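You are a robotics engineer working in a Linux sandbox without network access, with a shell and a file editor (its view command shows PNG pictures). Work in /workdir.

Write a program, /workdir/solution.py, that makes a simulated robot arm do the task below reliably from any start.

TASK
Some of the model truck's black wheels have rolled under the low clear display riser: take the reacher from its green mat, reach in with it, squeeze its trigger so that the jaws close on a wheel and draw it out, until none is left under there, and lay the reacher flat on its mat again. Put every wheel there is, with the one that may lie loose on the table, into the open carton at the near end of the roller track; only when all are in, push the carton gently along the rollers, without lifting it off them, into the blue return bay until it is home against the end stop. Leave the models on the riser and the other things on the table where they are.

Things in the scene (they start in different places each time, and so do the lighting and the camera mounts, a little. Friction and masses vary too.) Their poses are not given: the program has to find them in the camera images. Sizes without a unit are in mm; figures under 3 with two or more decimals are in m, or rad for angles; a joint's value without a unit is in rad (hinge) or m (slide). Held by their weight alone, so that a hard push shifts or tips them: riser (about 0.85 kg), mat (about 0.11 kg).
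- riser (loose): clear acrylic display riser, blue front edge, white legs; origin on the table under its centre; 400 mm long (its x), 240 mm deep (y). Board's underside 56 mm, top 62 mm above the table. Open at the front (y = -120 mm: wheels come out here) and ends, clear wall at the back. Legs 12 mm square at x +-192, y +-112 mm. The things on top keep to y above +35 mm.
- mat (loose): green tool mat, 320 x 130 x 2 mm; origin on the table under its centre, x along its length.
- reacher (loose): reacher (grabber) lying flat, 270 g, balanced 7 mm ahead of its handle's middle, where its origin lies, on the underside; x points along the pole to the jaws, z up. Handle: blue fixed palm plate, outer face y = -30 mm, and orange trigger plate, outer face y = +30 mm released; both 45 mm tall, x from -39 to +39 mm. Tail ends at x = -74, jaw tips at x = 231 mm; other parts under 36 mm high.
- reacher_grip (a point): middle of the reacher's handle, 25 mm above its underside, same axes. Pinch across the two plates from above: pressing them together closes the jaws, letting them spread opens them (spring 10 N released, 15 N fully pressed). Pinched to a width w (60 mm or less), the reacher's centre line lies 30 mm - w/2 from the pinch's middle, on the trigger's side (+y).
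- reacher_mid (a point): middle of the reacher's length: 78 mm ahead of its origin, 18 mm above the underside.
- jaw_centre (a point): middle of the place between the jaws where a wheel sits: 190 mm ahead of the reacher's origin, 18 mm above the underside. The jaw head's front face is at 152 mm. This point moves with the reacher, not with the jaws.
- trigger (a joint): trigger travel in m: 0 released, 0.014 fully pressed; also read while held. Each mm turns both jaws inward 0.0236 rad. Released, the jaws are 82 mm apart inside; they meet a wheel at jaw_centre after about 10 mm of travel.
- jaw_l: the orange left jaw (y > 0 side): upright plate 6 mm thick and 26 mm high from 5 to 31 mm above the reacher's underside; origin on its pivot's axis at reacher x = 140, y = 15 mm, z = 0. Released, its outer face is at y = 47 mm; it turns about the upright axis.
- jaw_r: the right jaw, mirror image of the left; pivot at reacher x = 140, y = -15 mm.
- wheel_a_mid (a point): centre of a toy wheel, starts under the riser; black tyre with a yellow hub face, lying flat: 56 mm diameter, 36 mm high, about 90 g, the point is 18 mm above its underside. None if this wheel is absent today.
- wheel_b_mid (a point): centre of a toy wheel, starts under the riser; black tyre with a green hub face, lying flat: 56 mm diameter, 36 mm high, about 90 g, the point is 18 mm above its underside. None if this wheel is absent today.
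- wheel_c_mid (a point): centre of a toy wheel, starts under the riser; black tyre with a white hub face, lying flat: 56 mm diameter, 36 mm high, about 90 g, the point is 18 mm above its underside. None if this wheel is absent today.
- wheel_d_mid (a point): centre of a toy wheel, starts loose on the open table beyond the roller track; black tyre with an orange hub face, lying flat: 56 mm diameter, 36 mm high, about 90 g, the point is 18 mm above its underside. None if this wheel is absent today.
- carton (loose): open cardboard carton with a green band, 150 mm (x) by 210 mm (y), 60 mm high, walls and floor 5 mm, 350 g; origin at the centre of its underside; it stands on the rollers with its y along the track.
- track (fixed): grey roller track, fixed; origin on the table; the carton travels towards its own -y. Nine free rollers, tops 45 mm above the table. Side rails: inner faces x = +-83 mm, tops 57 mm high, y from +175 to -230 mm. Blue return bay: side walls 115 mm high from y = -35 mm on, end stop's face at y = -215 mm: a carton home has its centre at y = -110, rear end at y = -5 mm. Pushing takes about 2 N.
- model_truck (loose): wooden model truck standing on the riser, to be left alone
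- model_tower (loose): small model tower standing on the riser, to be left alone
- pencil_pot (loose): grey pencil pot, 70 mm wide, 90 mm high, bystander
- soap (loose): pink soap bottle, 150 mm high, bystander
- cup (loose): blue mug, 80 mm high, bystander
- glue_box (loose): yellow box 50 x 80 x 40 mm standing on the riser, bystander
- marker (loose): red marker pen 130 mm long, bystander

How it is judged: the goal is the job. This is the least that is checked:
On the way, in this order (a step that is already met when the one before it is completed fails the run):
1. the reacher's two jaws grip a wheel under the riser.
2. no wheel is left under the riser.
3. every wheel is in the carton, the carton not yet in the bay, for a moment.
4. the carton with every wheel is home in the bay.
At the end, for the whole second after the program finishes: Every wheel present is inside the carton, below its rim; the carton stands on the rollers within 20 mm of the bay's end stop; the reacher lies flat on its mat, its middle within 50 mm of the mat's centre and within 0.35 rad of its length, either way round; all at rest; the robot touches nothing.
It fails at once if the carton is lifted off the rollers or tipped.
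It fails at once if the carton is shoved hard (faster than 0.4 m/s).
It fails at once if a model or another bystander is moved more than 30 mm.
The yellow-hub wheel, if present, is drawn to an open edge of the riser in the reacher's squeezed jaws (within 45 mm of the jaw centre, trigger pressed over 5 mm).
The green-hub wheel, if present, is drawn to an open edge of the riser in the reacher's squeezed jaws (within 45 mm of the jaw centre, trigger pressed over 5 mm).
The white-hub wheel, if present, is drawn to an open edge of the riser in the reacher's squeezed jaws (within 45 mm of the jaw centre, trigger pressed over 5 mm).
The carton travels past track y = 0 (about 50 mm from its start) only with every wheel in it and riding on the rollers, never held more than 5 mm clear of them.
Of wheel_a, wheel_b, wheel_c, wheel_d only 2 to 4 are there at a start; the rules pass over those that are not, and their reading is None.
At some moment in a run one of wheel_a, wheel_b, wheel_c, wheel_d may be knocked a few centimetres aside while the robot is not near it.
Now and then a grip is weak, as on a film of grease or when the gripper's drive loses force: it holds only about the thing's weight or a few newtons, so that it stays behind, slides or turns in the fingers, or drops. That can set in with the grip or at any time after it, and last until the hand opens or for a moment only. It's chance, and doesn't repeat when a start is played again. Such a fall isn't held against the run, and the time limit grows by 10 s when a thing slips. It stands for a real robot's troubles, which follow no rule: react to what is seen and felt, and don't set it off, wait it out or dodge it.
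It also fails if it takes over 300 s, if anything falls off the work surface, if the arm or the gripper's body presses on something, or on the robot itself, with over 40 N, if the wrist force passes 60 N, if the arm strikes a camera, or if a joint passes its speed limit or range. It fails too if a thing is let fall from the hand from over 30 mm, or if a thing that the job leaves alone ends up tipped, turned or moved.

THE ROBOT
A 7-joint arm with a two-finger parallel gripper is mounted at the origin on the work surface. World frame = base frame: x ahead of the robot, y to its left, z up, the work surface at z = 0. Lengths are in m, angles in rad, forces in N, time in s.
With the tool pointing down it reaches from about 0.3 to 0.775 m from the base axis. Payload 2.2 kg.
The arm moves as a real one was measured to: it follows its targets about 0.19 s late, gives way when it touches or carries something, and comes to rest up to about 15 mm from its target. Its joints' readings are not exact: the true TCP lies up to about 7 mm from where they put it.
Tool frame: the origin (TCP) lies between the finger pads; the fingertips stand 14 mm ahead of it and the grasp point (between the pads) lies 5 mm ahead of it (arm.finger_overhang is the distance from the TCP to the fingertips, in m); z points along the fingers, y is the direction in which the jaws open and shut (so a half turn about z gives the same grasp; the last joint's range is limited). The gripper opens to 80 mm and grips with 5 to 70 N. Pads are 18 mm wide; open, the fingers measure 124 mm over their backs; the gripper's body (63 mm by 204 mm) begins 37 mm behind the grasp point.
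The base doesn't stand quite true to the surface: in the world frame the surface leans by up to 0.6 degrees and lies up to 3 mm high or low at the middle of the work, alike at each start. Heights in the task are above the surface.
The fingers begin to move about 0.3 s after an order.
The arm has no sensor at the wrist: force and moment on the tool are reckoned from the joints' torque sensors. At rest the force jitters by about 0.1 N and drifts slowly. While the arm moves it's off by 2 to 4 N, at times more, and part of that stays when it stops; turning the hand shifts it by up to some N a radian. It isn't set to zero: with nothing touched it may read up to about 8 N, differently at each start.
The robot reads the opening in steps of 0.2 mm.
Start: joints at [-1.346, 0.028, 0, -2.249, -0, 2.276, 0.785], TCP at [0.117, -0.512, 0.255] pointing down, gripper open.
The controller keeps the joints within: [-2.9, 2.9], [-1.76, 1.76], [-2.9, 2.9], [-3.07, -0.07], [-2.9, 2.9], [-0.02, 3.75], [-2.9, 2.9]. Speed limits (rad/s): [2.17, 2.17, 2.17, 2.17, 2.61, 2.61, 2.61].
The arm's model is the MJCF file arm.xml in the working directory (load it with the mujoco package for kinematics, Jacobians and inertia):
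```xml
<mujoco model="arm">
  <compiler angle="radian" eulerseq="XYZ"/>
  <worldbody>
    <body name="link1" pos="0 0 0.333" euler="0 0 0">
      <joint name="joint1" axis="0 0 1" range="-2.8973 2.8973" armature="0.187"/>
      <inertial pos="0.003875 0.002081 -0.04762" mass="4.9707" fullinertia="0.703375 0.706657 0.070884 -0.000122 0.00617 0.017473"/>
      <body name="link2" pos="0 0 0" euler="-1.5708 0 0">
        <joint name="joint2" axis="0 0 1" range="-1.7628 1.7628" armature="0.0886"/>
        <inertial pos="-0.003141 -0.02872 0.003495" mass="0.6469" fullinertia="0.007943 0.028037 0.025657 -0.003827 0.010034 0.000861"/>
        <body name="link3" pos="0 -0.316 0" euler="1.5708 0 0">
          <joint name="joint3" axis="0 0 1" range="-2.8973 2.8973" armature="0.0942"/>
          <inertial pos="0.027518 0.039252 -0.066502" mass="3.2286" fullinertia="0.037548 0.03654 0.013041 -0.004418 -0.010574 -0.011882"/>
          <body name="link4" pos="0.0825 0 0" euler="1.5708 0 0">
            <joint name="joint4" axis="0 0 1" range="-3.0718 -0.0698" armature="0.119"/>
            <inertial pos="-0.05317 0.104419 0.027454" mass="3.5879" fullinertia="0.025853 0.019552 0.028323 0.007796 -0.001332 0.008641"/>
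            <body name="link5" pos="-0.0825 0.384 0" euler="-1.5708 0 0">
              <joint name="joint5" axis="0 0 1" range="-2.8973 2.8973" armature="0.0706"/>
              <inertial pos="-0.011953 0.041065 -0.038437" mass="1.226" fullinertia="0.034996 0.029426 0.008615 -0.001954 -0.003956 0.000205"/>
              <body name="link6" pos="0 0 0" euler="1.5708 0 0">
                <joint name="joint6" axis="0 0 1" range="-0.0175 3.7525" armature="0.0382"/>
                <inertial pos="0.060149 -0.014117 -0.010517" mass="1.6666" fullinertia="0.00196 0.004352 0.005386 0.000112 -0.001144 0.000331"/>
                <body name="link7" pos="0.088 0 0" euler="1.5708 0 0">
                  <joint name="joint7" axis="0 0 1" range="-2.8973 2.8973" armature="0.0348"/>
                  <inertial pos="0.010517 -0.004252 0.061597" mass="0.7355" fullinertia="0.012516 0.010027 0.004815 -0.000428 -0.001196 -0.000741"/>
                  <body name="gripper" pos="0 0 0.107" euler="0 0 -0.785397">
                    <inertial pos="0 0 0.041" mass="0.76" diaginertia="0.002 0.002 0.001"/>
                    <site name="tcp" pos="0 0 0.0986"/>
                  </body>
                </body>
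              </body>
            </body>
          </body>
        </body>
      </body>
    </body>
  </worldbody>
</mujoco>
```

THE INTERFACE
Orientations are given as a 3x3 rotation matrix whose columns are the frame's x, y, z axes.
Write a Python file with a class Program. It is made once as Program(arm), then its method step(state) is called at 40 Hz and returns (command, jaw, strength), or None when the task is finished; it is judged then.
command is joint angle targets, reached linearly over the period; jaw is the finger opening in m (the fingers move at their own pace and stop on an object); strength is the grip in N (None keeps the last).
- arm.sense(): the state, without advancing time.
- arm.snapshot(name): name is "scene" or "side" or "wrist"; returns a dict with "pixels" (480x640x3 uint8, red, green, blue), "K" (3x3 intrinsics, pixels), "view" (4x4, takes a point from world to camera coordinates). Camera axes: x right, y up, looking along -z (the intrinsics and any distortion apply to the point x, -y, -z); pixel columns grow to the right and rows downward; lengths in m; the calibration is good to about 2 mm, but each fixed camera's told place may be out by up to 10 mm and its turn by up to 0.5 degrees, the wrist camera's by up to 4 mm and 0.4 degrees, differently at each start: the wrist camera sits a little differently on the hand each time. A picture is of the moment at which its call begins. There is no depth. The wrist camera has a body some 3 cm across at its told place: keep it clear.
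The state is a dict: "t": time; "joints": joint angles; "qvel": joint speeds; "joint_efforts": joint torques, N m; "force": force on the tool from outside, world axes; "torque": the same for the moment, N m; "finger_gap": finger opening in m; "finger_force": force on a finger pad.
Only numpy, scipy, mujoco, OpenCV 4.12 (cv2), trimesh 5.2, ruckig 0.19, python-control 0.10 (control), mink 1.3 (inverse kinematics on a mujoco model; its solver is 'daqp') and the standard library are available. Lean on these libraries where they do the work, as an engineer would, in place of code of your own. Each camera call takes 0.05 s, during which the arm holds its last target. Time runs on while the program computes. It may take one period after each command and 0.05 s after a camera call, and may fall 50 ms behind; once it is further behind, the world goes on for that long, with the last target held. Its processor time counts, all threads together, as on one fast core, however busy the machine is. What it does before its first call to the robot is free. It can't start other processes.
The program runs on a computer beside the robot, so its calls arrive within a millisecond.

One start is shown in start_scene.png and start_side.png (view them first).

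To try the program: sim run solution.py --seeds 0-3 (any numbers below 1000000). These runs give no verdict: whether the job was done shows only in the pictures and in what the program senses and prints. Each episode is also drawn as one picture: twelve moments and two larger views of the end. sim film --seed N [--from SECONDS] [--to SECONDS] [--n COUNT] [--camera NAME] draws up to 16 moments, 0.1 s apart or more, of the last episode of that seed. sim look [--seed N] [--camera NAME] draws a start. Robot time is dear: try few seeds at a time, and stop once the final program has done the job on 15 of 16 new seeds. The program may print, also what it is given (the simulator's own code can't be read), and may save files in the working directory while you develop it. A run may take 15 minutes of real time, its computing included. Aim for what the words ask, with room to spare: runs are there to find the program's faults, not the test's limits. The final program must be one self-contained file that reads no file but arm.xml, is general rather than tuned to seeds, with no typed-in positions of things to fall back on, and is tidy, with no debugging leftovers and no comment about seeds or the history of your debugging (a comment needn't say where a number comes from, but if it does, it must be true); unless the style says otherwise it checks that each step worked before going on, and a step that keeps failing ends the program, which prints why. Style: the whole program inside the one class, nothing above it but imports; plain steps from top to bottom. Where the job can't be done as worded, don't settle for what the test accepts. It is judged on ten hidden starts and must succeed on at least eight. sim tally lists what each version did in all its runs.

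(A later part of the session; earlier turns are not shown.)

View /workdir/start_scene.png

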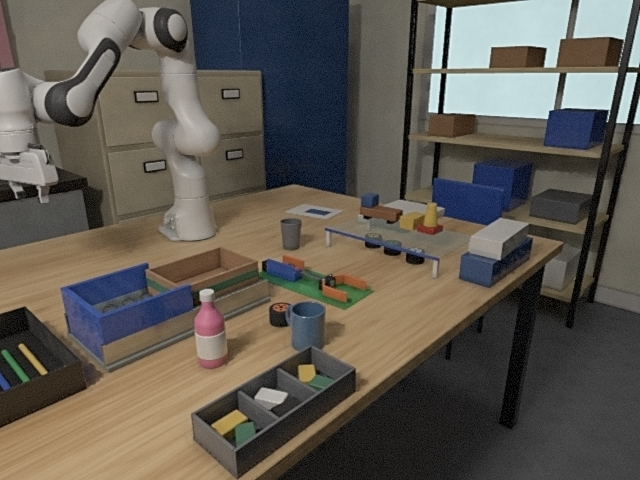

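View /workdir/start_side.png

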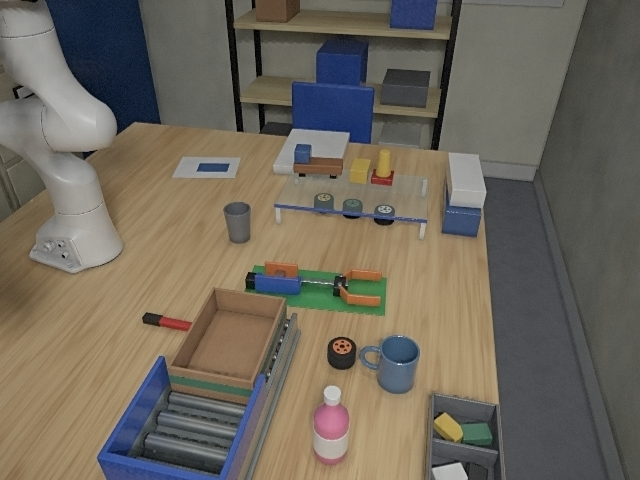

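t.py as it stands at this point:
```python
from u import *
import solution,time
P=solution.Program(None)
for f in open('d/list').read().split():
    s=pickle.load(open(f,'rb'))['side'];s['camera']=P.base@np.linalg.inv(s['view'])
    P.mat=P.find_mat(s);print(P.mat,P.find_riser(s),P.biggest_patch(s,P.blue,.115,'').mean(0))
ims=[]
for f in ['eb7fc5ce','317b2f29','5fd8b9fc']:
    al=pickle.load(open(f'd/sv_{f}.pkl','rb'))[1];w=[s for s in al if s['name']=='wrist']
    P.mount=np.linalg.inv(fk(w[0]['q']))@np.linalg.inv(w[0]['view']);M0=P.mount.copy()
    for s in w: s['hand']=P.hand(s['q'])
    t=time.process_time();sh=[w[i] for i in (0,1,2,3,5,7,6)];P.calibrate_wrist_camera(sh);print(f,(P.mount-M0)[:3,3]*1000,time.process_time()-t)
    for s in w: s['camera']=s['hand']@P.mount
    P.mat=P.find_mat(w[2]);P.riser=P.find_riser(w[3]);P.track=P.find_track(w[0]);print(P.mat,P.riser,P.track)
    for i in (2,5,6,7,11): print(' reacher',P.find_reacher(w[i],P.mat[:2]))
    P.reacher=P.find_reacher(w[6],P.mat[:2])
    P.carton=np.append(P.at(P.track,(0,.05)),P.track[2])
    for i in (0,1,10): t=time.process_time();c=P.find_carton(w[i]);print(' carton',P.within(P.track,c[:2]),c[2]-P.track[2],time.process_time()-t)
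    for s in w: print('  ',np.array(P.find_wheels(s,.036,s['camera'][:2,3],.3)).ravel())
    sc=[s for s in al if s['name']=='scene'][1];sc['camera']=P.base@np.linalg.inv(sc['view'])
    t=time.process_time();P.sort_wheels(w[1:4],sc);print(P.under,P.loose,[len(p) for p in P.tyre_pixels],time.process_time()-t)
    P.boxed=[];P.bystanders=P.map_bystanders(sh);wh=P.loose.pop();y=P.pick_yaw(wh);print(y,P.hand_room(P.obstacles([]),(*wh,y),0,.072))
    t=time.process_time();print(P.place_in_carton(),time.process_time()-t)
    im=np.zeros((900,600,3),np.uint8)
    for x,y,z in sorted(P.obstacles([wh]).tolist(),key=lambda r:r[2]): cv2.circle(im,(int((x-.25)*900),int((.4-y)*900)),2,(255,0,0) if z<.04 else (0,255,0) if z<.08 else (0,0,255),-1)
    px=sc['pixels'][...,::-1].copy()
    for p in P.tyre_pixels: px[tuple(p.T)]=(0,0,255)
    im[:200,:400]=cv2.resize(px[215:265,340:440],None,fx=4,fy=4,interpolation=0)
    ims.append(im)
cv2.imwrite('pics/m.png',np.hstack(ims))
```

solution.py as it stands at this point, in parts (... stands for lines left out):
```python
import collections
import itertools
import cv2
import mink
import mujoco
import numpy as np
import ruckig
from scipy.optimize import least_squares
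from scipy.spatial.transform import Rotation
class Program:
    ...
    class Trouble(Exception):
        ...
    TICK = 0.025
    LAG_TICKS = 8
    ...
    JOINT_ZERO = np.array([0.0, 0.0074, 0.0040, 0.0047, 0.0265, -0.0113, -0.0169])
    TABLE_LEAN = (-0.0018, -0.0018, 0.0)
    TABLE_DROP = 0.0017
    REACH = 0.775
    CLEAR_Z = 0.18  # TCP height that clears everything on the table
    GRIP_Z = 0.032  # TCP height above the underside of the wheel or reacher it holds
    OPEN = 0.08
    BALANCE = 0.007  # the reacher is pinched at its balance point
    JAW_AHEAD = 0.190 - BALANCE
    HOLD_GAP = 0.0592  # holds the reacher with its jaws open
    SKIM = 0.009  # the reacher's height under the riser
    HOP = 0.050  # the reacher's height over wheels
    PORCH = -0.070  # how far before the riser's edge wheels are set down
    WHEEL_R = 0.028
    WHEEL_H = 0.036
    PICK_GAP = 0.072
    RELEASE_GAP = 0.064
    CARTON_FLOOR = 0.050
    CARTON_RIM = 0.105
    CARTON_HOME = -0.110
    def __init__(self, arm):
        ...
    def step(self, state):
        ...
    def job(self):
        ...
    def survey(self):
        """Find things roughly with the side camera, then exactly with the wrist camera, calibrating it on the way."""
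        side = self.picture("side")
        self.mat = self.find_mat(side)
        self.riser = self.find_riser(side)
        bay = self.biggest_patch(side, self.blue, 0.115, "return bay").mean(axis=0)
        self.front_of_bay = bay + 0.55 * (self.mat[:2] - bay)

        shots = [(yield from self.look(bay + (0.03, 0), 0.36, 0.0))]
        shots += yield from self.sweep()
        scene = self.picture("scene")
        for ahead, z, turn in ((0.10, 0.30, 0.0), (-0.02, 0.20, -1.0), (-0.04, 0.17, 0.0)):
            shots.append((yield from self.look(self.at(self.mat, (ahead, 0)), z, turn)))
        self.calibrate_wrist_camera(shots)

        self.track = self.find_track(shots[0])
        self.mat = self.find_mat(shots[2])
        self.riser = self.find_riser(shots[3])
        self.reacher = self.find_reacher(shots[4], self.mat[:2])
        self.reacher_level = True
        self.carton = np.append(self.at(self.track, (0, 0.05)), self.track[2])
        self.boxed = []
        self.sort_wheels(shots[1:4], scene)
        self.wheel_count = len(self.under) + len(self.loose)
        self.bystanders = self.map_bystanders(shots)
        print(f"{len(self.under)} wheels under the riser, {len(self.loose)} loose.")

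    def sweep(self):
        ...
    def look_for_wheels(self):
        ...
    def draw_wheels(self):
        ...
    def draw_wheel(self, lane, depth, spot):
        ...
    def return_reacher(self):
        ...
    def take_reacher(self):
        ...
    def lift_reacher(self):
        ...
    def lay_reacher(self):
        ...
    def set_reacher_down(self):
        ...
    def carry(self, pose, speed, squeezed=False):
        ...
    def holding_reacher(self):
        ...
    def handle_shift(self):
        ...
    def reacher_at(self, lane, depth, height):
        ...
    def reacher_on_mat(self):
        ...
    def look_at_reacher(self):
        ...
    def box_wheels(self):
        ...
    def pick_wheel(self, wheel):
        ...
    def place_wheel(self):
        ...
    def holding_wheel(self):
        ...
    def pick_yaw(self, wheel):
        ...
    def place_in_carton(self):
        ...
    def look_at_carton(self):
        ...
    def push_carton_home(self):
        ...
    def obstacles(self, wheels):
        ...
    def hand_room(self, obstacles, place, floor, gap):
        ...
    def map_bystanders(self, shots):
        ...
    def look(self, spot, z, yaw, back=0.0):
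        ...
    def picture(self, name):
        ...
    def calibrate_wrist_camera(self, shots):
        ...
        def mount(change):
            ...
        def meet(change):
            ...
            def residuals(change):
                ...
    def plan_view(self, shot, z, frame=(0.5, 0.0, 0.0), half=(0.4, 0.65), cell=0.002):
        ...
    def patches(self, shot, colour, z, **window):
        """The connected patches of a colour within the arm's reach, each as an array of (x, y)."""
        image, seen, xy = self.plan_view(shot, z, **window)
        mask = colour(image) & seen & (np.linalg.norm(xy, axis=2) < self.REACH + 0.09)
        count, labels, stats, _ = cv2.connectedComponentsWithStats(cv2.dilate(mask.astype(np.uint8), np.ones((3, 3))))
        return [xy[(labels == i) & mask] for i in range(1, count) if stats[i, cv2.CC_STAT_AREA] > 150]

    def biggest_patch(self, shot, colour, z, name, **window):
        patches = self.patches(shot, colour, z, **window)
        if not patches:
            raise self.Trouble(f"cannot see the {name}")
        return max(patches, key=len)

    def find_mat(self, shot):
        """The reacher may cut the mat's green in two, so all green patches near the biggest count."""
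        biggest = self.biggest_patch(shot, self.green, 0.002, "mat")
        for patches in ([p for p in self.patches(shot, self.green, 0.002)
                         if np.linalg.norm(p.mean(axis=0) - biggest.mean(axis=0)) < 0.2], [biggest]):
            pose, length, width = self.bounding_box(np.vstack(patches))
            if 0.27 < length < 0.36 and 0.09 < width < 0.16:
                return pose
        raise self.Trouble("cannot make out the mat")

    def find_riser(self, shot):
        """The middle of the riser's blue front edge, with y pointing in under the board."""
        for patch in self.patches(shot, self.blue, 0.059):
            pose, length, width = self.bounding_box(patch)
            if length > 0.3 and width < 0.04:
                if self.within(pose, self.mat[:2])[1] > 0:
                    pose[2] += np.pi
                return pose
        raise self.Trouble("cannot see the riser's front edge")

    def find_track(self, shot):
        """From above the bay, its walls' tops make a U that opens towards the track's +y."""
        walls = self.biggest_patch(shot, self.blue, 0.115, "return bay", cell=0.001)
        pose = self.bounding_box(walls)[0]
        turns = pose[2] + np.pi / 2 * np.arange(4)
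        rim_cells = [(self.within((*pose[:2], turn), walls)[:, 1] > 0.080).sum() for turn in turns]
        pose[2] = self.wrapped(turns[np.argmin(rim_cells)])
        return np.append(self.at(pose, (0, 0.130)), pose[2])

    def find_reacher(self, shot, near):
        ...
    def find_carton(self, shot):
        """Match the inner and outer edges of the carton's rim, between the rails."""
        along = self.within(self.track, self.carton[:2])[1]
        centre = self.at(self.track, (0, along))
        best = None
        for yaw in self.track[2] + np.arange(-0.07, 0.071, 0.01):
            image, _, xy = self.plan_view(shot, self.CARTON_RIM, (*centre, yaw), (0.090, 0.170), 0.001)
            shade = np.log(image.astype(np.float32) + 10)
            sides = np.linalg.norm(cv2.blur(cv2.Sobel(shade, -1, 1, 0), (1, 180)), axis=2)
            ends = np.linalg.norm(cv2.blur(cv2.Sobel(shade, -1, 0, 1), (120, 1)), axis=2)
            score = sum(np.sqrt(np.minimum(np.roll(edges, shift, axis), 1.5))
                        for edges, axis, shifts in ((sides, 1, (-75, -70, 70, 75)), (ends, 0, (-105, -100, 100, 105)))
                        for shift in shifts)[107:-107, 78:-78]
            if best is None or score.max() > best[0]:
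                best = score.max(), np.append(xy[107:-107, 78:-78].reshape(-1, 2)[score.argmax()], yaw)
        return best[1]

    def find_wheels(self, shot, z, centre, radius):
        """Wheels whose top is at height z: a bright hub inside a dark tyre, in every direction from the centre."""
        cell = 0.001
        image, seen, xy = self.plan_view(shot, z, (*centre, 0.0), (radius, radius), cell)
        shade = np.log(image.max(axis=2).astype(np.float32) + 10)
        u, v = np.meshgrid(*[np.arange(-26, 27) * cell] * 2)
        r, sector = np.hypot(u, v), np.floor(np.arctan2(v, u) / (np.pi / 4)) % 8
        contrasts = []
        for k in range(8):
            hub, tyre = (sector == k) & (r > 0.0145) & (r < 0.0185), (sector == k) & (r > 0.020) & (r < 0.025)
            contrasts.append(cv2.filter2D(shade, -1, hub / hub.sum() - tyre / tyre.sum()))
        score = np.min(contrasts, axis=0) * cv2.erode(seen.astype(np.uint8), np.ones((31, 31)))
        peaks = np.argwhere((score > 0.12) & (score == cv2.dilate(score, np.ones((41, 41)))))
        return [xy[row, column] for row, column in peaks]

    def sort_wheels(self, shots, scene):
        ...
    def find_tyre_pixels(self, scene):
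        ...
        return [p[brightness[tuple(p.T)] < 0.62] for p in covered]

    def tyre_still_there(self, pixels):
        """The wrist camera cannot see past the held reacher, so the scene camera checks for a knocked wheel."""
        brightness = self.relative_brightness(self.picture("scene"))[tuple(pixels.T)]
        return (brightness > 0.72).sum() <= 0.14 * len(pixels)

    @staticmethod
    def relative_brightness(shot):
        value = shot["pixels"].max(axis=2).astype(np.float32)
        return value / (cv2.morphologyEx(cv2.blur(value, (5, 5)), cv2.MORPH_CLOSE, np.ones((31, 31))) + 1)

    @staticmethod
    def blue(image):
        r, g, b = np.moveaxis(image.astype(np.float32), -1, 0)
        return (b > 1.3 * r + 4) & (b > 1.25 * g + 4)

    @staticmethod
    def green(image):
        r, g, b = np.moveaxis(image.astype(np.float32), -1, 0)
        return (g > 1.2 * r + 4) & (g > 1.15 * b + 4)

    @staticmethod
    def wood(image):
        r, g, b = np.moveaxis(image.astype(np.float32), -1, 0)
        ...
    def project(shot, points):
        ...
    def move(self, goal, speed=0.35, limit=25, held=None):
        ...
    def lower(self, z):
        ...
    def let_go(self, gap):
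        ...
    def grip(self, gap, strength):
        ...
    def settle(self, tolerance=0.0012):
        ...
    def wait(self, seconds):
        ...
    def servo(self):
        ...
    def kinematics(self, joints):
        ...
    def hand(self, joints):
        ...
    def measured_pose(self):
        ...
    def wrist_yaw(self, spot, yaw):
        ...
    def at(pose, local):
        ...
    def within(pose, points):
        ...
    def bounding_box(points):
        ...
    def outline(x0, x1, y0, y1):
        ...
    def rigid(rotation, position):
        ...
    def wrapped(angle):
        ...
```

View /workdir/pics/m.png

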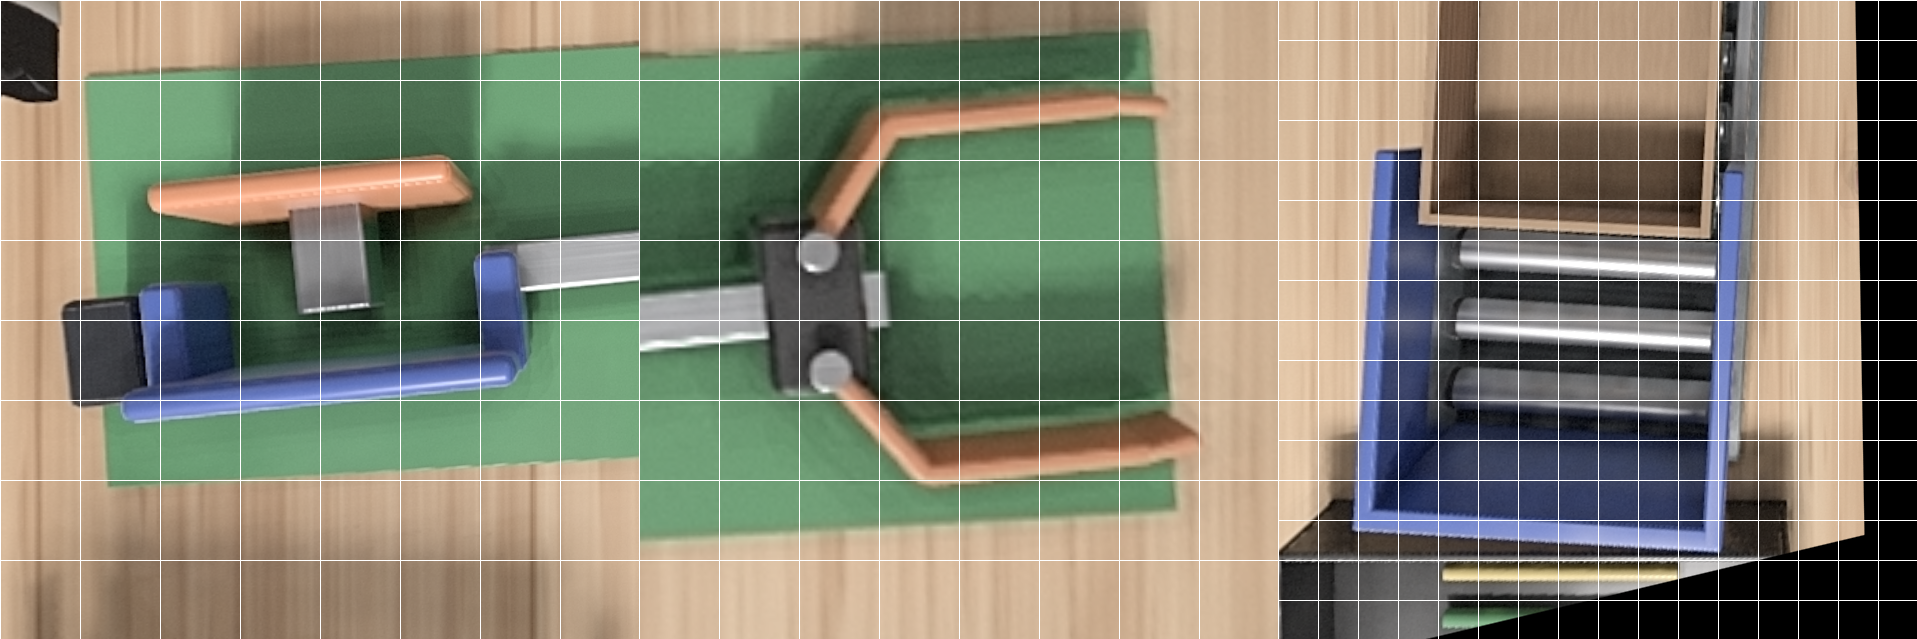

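```bash
cd /workdir; python - <<'E'
s=open('solution.py').read()
s=s.replace("self.patches(shot, self.blue, 0.059)","self.patches(shot, self.bluish, 0.059)")
s=s.replace('''    @staticmethod
    def green(image):''','''    @staticmethod
    def bluish(image):
        """Thin blue lines blur into the wood behind them."""
        r, g, b = np.moveaxis(image.astype(np.float32), -1, 0)
        return b > 1.03 * np.maximum(r, g) + 5

    @staticmethod
    def green(image):''')
open('solution.py','w').write(s)
E
OMP_NUM_THREADS=1 python t.py
```

View /workdir/pics/m.png

```text
[ 0.5896 -0.0018  0.0705] [ 0.5821  0.2207 -0.0451] [ 0.4541 -0.5138]
[ 0.5923 -0.033  -0.1318] [0.635  0.2254 0.0263] [0.5021 0.6118]
[0.5911 0.0052 0.0739] [0.617  0.2432 0.0221] [ 0.4593 -0.5099]
[ 0.5764 -0.0297  0.1022] [ 0.606   0.2212 -0.023 ] [0.4956 0.6073]
[ 0.59  -0.032  0.   ] [0.6039 0.234  0.0256] [ 0.4617 -0.5177]
[0.5937 0.0053 0.106 ] [0.5989 0.2329 0.0317] [0.5036 0.623 ]
[ 0.5963 -0.0141 -0.1326] [ 0.606   0.2358 -0.0555] [ 0.4795 -0.4992]
[ 0.591   0.0023 -0.0935] [0.6031 0.2377 0.0555] [ 0.464  -0.5039]
[ 0.5842 -0.0152  0.0713] [0.601 0.227 0.   ] [0.5029 0.6149]
[ 0.5636 -0.014   0.0294] [0.574 0.228 0.   ] [ 0.4681 -0.5163]
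[ 0.5639  0.0005 -0.1364] [ 0.575   0.2642 -0.0687] [ 0.448  -0.5052]
[ 0.5744  0.0008 -0.1355] [0.576  0.2455 0.0053] [ 0.4702 -0.5129]
eb7fc5ce [2.2391 1.6636 0.5122] 1.174590218
[ 0.5827 -0.0011  0.0545] [0.61   0.2302 0.0164] [ 0.4819 -0.3462 -0.0574]
 reacher [ 0.5083 -0.0089  0.1034]
 reacher [ 0.5136 -0.0097  0.1028]
 reacher [ 0.5085 -0.0106  0.1005]
 reacher [ 0.5094 -0.0171  0.098 ]
 reacher [ 0.5042 -0.011   0.0973]
 carton [0.0011 0.035 ] 0.010000000000000009 0.1415248250000003
 carton [0.0013 0.035 ] 0.020000000000000018 0.16477301900000008
 carton [-0.004  0.034] 0.0 0.135479256
   [ 0.4903 -0.525 ]
   [ 0.8765 -0.335   0.6735 -0.232 ]
   []
   [0.6902 0.3215]
   [0.6903 0.3213]
   []
   []
   []
   [ 0.6735 -0.2322]
   [ 0.6735 -0.2317]
   []
   []
[array([0.6902, 0.3215])] [array([ 0.6735, -0.232 ])] [140] 0.7930655590000004
-0.5317738034435062 -0.011442196768324059
(array([ 0.4485, -0.3353]), np.float64(-0.05740843203829371)) 0.03364572800000154
317b2f29 [-1.2285  1.4092  1.0446] 1.1442971830000008
[ 0.568  -0.024   0.1067] [ 0.599   0.2316 -0.0216] [ 0.4895 -0.325   0.    ]
 reacher [ 0.4878 -0.0335  0.1462]
 reacher [ 0.4946 -0.0343  0.1462]
 reacher [ 0.4935 -0.0346  0.1455]
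 reacher [ 0.4882 -0.0385  0.1442]
 reacher [ 0.4864 -0.0356  0.1453]
 carton [0.    0.011] 0.0 0.19569060499999935
 carton [0.0008 0.032 ] -0.009999999999999995 0.18410831599999966
 carton [0.0008 0.033 ] -0.009999999999999995 0.19480844299999944
   []
   [ 0.8713 -0.3304  0.6583 -0.2224]
   [ 0.4755 -0.0206]
   [0.602  0.3081 0.688  0.3251 0.516  0.3361]
   [0.6018 0.3086 0.6878 0.3256 0.5158 0.3356]
   []
   [ 0.4798 -0.0213]
   []
   [ 0.6581 -0.2218]
   [ 0.6591 -0.2223]
   []
   []
[array([0.602 , 0.3081]), array([0.516 , 0.3361]), array([0.688 , 0.3251])] [array([ 0.6583, -0.2224]), array([ 0.4755, -0.0206])] [163, 109, 129] 0.7654337860000009
-1.4433751937230834 0.0006237870133095277
(array([ 0.4555, -0.316 ]), np.float64(0.0)) 0.04432394800000239
5fd8b9fc [-3.3253  0.7472 -1.0244] 1.2584486939999984
[ 0.598  -0.0003  0.0935] [0.604  0.2174 0.0189] [ 0.4754 -0.3313 -0.02  ]
 reacher [ 0.517  -0.0044  0.0761]
 reacher [ 0.5217 -0.0047  0.0928]
 reacher [ 0.5167 -0.0051  0.0831]
 reacher [ 0.5174 -0.0068  0.0798]
Traceback (most recent call last):
  File "/workdir/t.py", line 15, in <module>
    for i in (2,5,6,7,11): print(' reacher',P.find_reacher(w[i],P.mat[:2]))
                                            ~~~~~~~~~~~~~~^^^^^^^^^^^^^^^^
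  File "/workdir/solution.py", line 584, in find_reacher
    raise self.Trouble("cannot see the reacher's handle")
solution.Program.Trouble: cannot see the reacher's handle
```

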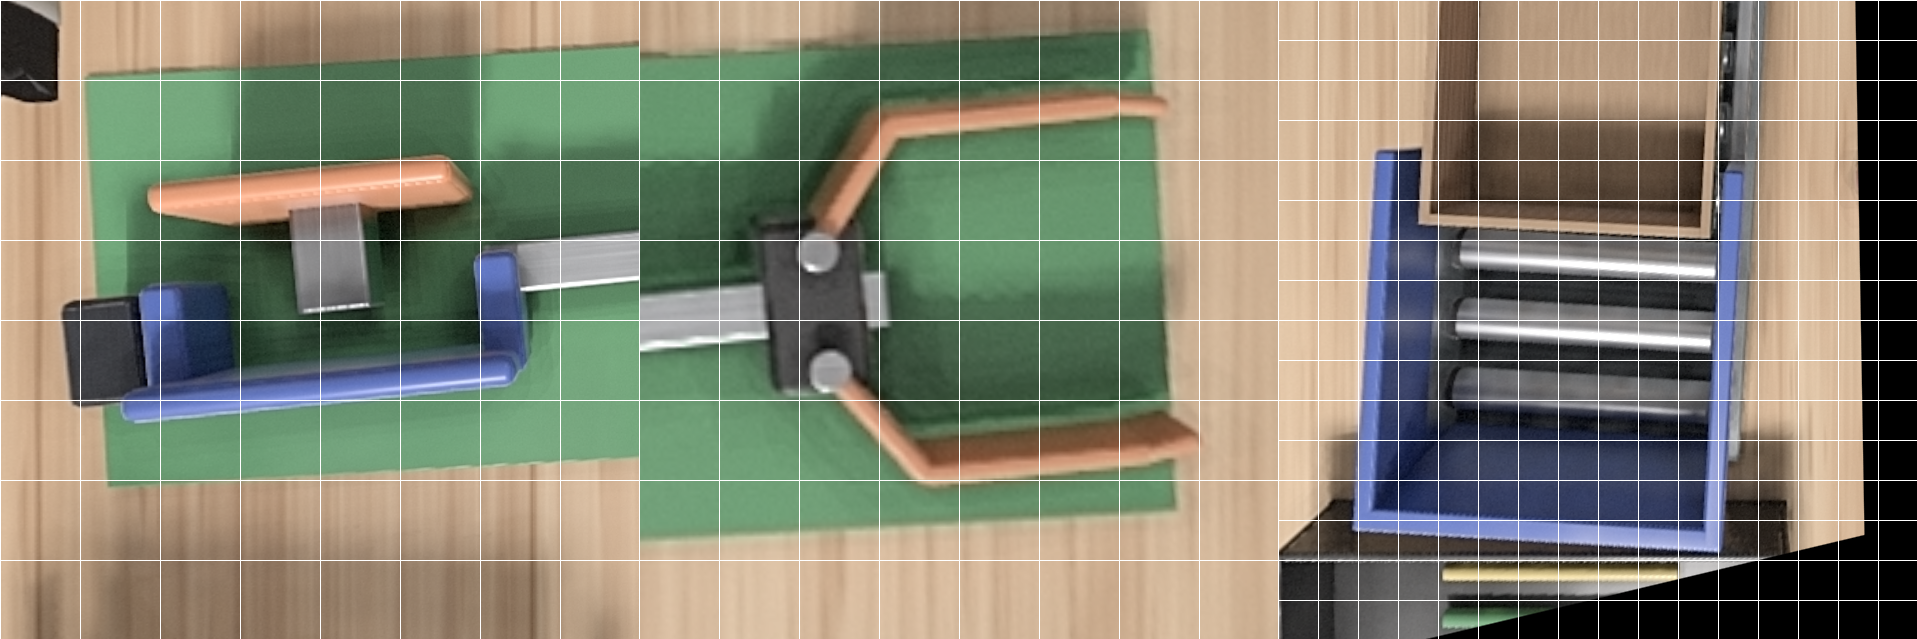

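```bash
cd /workdir; cat > ed.py <<'E'
def ed(*pairs,f='solution.py'):
    s=open(f).read()
    for a,b in zip(pairs[::2],pairs[1::2]):
        assert s.count(a)==1,(s.count(a),a)
        s=s.replace(a,b)
    open(f,'w').write(s)
E
python - <<'E'
from ed import ed
ed('''self.biggest_patch(side, self.blue, 0.115, "return bay").mean(axis=0)''','''self.find_bay(side).mean(axis=0)''',
'''        walls = self.biggest_patch(shot, self.blue, 0.115, "return bay", cell=0.001)
''','''        walls = self.find_bay(shot)
''',
'''    def biggest_patch(self, shot, colour, z, name, **window):
        patches = self.patches(shot, colour, z, **window)
        if not patches:
            raise self.Trouble(f"cannot see the {name}")
        return max(patches, key=len)

''','',
'''        biggest = self.biggest_patch(shot, self.green, 0.002, "mat")
        for patches in ([p for p in self.patches(shot, self.green, 0.002)
                         if np.linalg.norm(p.mean(axis=0) - biggest.mean(axis=0)) < 0.2], [biggest]):
            pose, length, width = self.bounding_box(np.vstack(patches))
            if 0.27 < length < 0.36 and 0.09 < width < 0.16:
                return pose
        raise self.Trouble("cannot make out the mat")
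''','''        mat = np.zeros((0, 2))
        for patch in sorted(self.patches(shot, self.green, 0.002), key=len, reverse=True):
            _, length, width = self.bounding_box(np.vstack([mat, patch]))
            if length < 0.35 and width < 0.16:
                mat = np.vstack([mat, patch])
        if not len(mat) or self.bounding_box(mat)[1] < 0.26:
            raise self.Trouble("cannot make out the mat")
        return self.bounding_box(mat)[0]
''',
'''so all green patches near the biggest count.''','''so patches are joined as long as they fit one mat.''',
'''    def find_track(self, shot):''','''    def find_bay(self, shot):
        """The biggest blue thing in front of the riser."""
        patches = [p for p in self.patches(shot, self.blue, 0.115, cell=0.0015)
                   if self.within(self.riser, p.mean(axis=0))[1] < 0]
        if not patches:
            raise self.Trouble("cannot see the return bay")
        return max(patches, key=len)

    def find_track(self, shot):''',
'''                        for shift in shifts)[107:-107, 78:-78]
''','''                        for shift in shifts)
            brown = cv2.blur(self.wood(image).astype(np.float32), (120, 1))
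            score = (score + 2 * (np.roll(brown, 102, 0) + np.roll(brown, -102, 0)))[107:-107, 78:-78]
''',
'''"""Match the inner and outer edges of the carton's rim, between the rails."""''','''"""Match the inner and outer edges of the carton's brown rim, between the rails."""''',
'''        score = np.min(contrasts, axis=0) * cv2.erode(seen.astype(np.uint8), np.ones((31, 31)))
''','''        ring = (r > 0.020) & (r < 0.025)
        grey = cv2.filter2D(np.ptp(image, axis=2) / np.exp(shade), -1, ring / ring.sum()) < 0.25
        score = np.min(contrasts, axis=0) * grey * cv2.erode(seen.astype(np.uint8), np.ones((31, 31)))
''','a bright hub inside a dark tyre','a bright hub inside a dark grey tyre')
ed("P.mat=P.find_mat(s);print(P.mat,P.find_riser(s),P.biggest_patch(s,P.blue,.115,'').mean(0))","P.mat=P.find_mat(s);P.riser=P.find_riser(s);print(P.mat,P.riser,P.find_bay(s).mean(0))","(2,5,6,7,11)","(6,)",f='t.py')
E
OMP_NUM_THREADS=1 python t.py
```

View /workdir/pics/m.png

```text
[ 0.5896 -0.0018  0.0705] [ 0.5821  0.2207 -0.0451] [ 0.4542 -0.5133]
[ 0.5923 -0.033  -0.1318] [0.635  0.2254 0.0263] [ 0.4161 -0.504 ]
[0.5911 0.0052 0.0739] [0.617  0.2432 0.0221] [ 0.4593 -0.51  ]
[ 0.5754 -0.0297  0.1107] [ 0.606   0.2212 -0.023 ] [ 0.4725 -0.4957]
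[ 0.59  -0.032  0.   ] [0.6039 0.234  0.0256] [ 0.4619 -0.5176]
[0.5937 0.0053 0.106 ] [0.5989 0.2329 0.0317] [ 0.4054 -0.4969]
[ 0.5963 -0.0141 -0.1326] [ 0.606   0.2358 -0.0555] [ 0.4797 -0.499 ]
[ 0.591   0.0023 -0.0935] [0.6031 0.2377 0.0555] [ 0.4643 -0.504 ]
[ 0.5842 -0.0152  0.0713] [0.601 0.227 0.   ] [ 0.4557 -0.5111]
[ 0.5636 -0.014   0.0294] [0.574 0.228 0.   ] [ 0.4688 -0.5161]
[ 0.5639  0.0005 -0.1364] [ 0.575   0.2642 -0.0687] [ 0.4481 -0.5048]
[ 0.5744  0.0008 -0.1355] [0.576  0.2455 0.0053] [ 0.4706 -0.5131]
eb7fc5ce [2.2391 1.6636 0.5122] 1.1938206040000003
[ 0.5827 -0.0011  0.0545] [0.61   0.2302 0.0164] [ 0.482  -0.3467 -0.0568]
 reacher [ 0.5085 -0.0106  0.1005]
 carton [0.0011 0.035 ] 0.010000000000000009 0.19225539900000044
 carton [0.002 0.035] 0.0 0.17596304000000007
 carton [-0.004  0.035] 0.0 0.13363546999999976
   [ 0.4903 -0.525 ]
   [ 0.8765 -0.335   0.6735 -0.232 ]
   []
   [0.6902 0.3215]
   [0.6903 0.3213]
   []
   []
   []
   [ 0.6735 -0.2322]
   [ 0.6735 -0.2317]
   []
   []
[array([0.6902, 0.3215])] [array([ 0.6735, -0.232 ])] [140] 0.9301795530000003
-0.5317738034435062 -0.011442196768324059
(array([ 0.4485, -0.3357]), np.float64(-0.05684930136743205)) 0.049048060000000504
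317b2f29 [-1.2285  1.4092  1.0446] 1.4200579430000015
[ 0.568  -0.024   0.1067] [ 0.599   0.2316 -0.0216] [ 0.4893 -0.3257  0.    ]
 reacher [ 0.4935 -0.0346  0.1455]
 carton [0.0016 0.032 ] -0.019999999999999997 0.19748468900000127
 carton [0.0008 0.033 ] -0.009999999999999995 0.20112725899999973
 carton [0.0017 0.034 ] -0.019999999999999997 0.218358821999999
   []
   [ 0.8713 -0.3304  0.6583 -0.2224]
   []
   [0.602  0.3081 0.688  0.3251 0.516  0.3361]
   [0.6018 0.3086 0.6878 0.3256 0.5158 0.3356]
   []
   []
   []
   [ 0.6581 -0.2218]
   [ 0.6591 -0.2223]
   []
   []
[array([0.602 , 0.3081]), array([0.516 , 0.3361]), array([0.688 , 0.3251])] [array([ 0.6583, -0.2224])] [163, 109, 129] 0.9303964090000001
0.7742087617686393 0.0022489465287921437
(array([ 0.4553, -0.3167]), np.float64(0.0)) 0.05347123900000028
5fd8b9fc [-3.3253  0.7472 -1.0244] 1.2916657729999983
[ 0.598  -0.0003  0.0935] [0.604  0.2174 0.0189] [ 0.4735 -0.3325  0.    ]
 reacher [ 0.5167 -0.0051  0.0831]
 carton [0.0006 0.031 ] -0.019999999999999997 0.1753533460000014
 carton [0.0015 0.0319] -0.03 0.17327660099999775
 carton [0.0014 0.0309] -0.03 0.19365566499999787
   [ 0.4257 -0.6422  0.5237 -0.4742  0.5017 -0.4732]
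   [ 0.8787 -0.3376  0.6567 -0.1996]
   []
   [0.5224 0.332 ]
   [0.5228 0.3322]
   [ 0.6574 -0.1998]
   []
   []
   [ 0.6569 -0.1994]
   [ 0.657  -0.1998]
   [ 0.3316 -0.4771]
   []
[array([0.5224, 0.332 ])] [array([ 0.6567, -0.1996])] [78] 0.7638130160000003
0.3549470332723613 0.003998088548930356
(array([ 0.4395, -0.3235]), np.float64(0.0)) 0.03245778299999813
```

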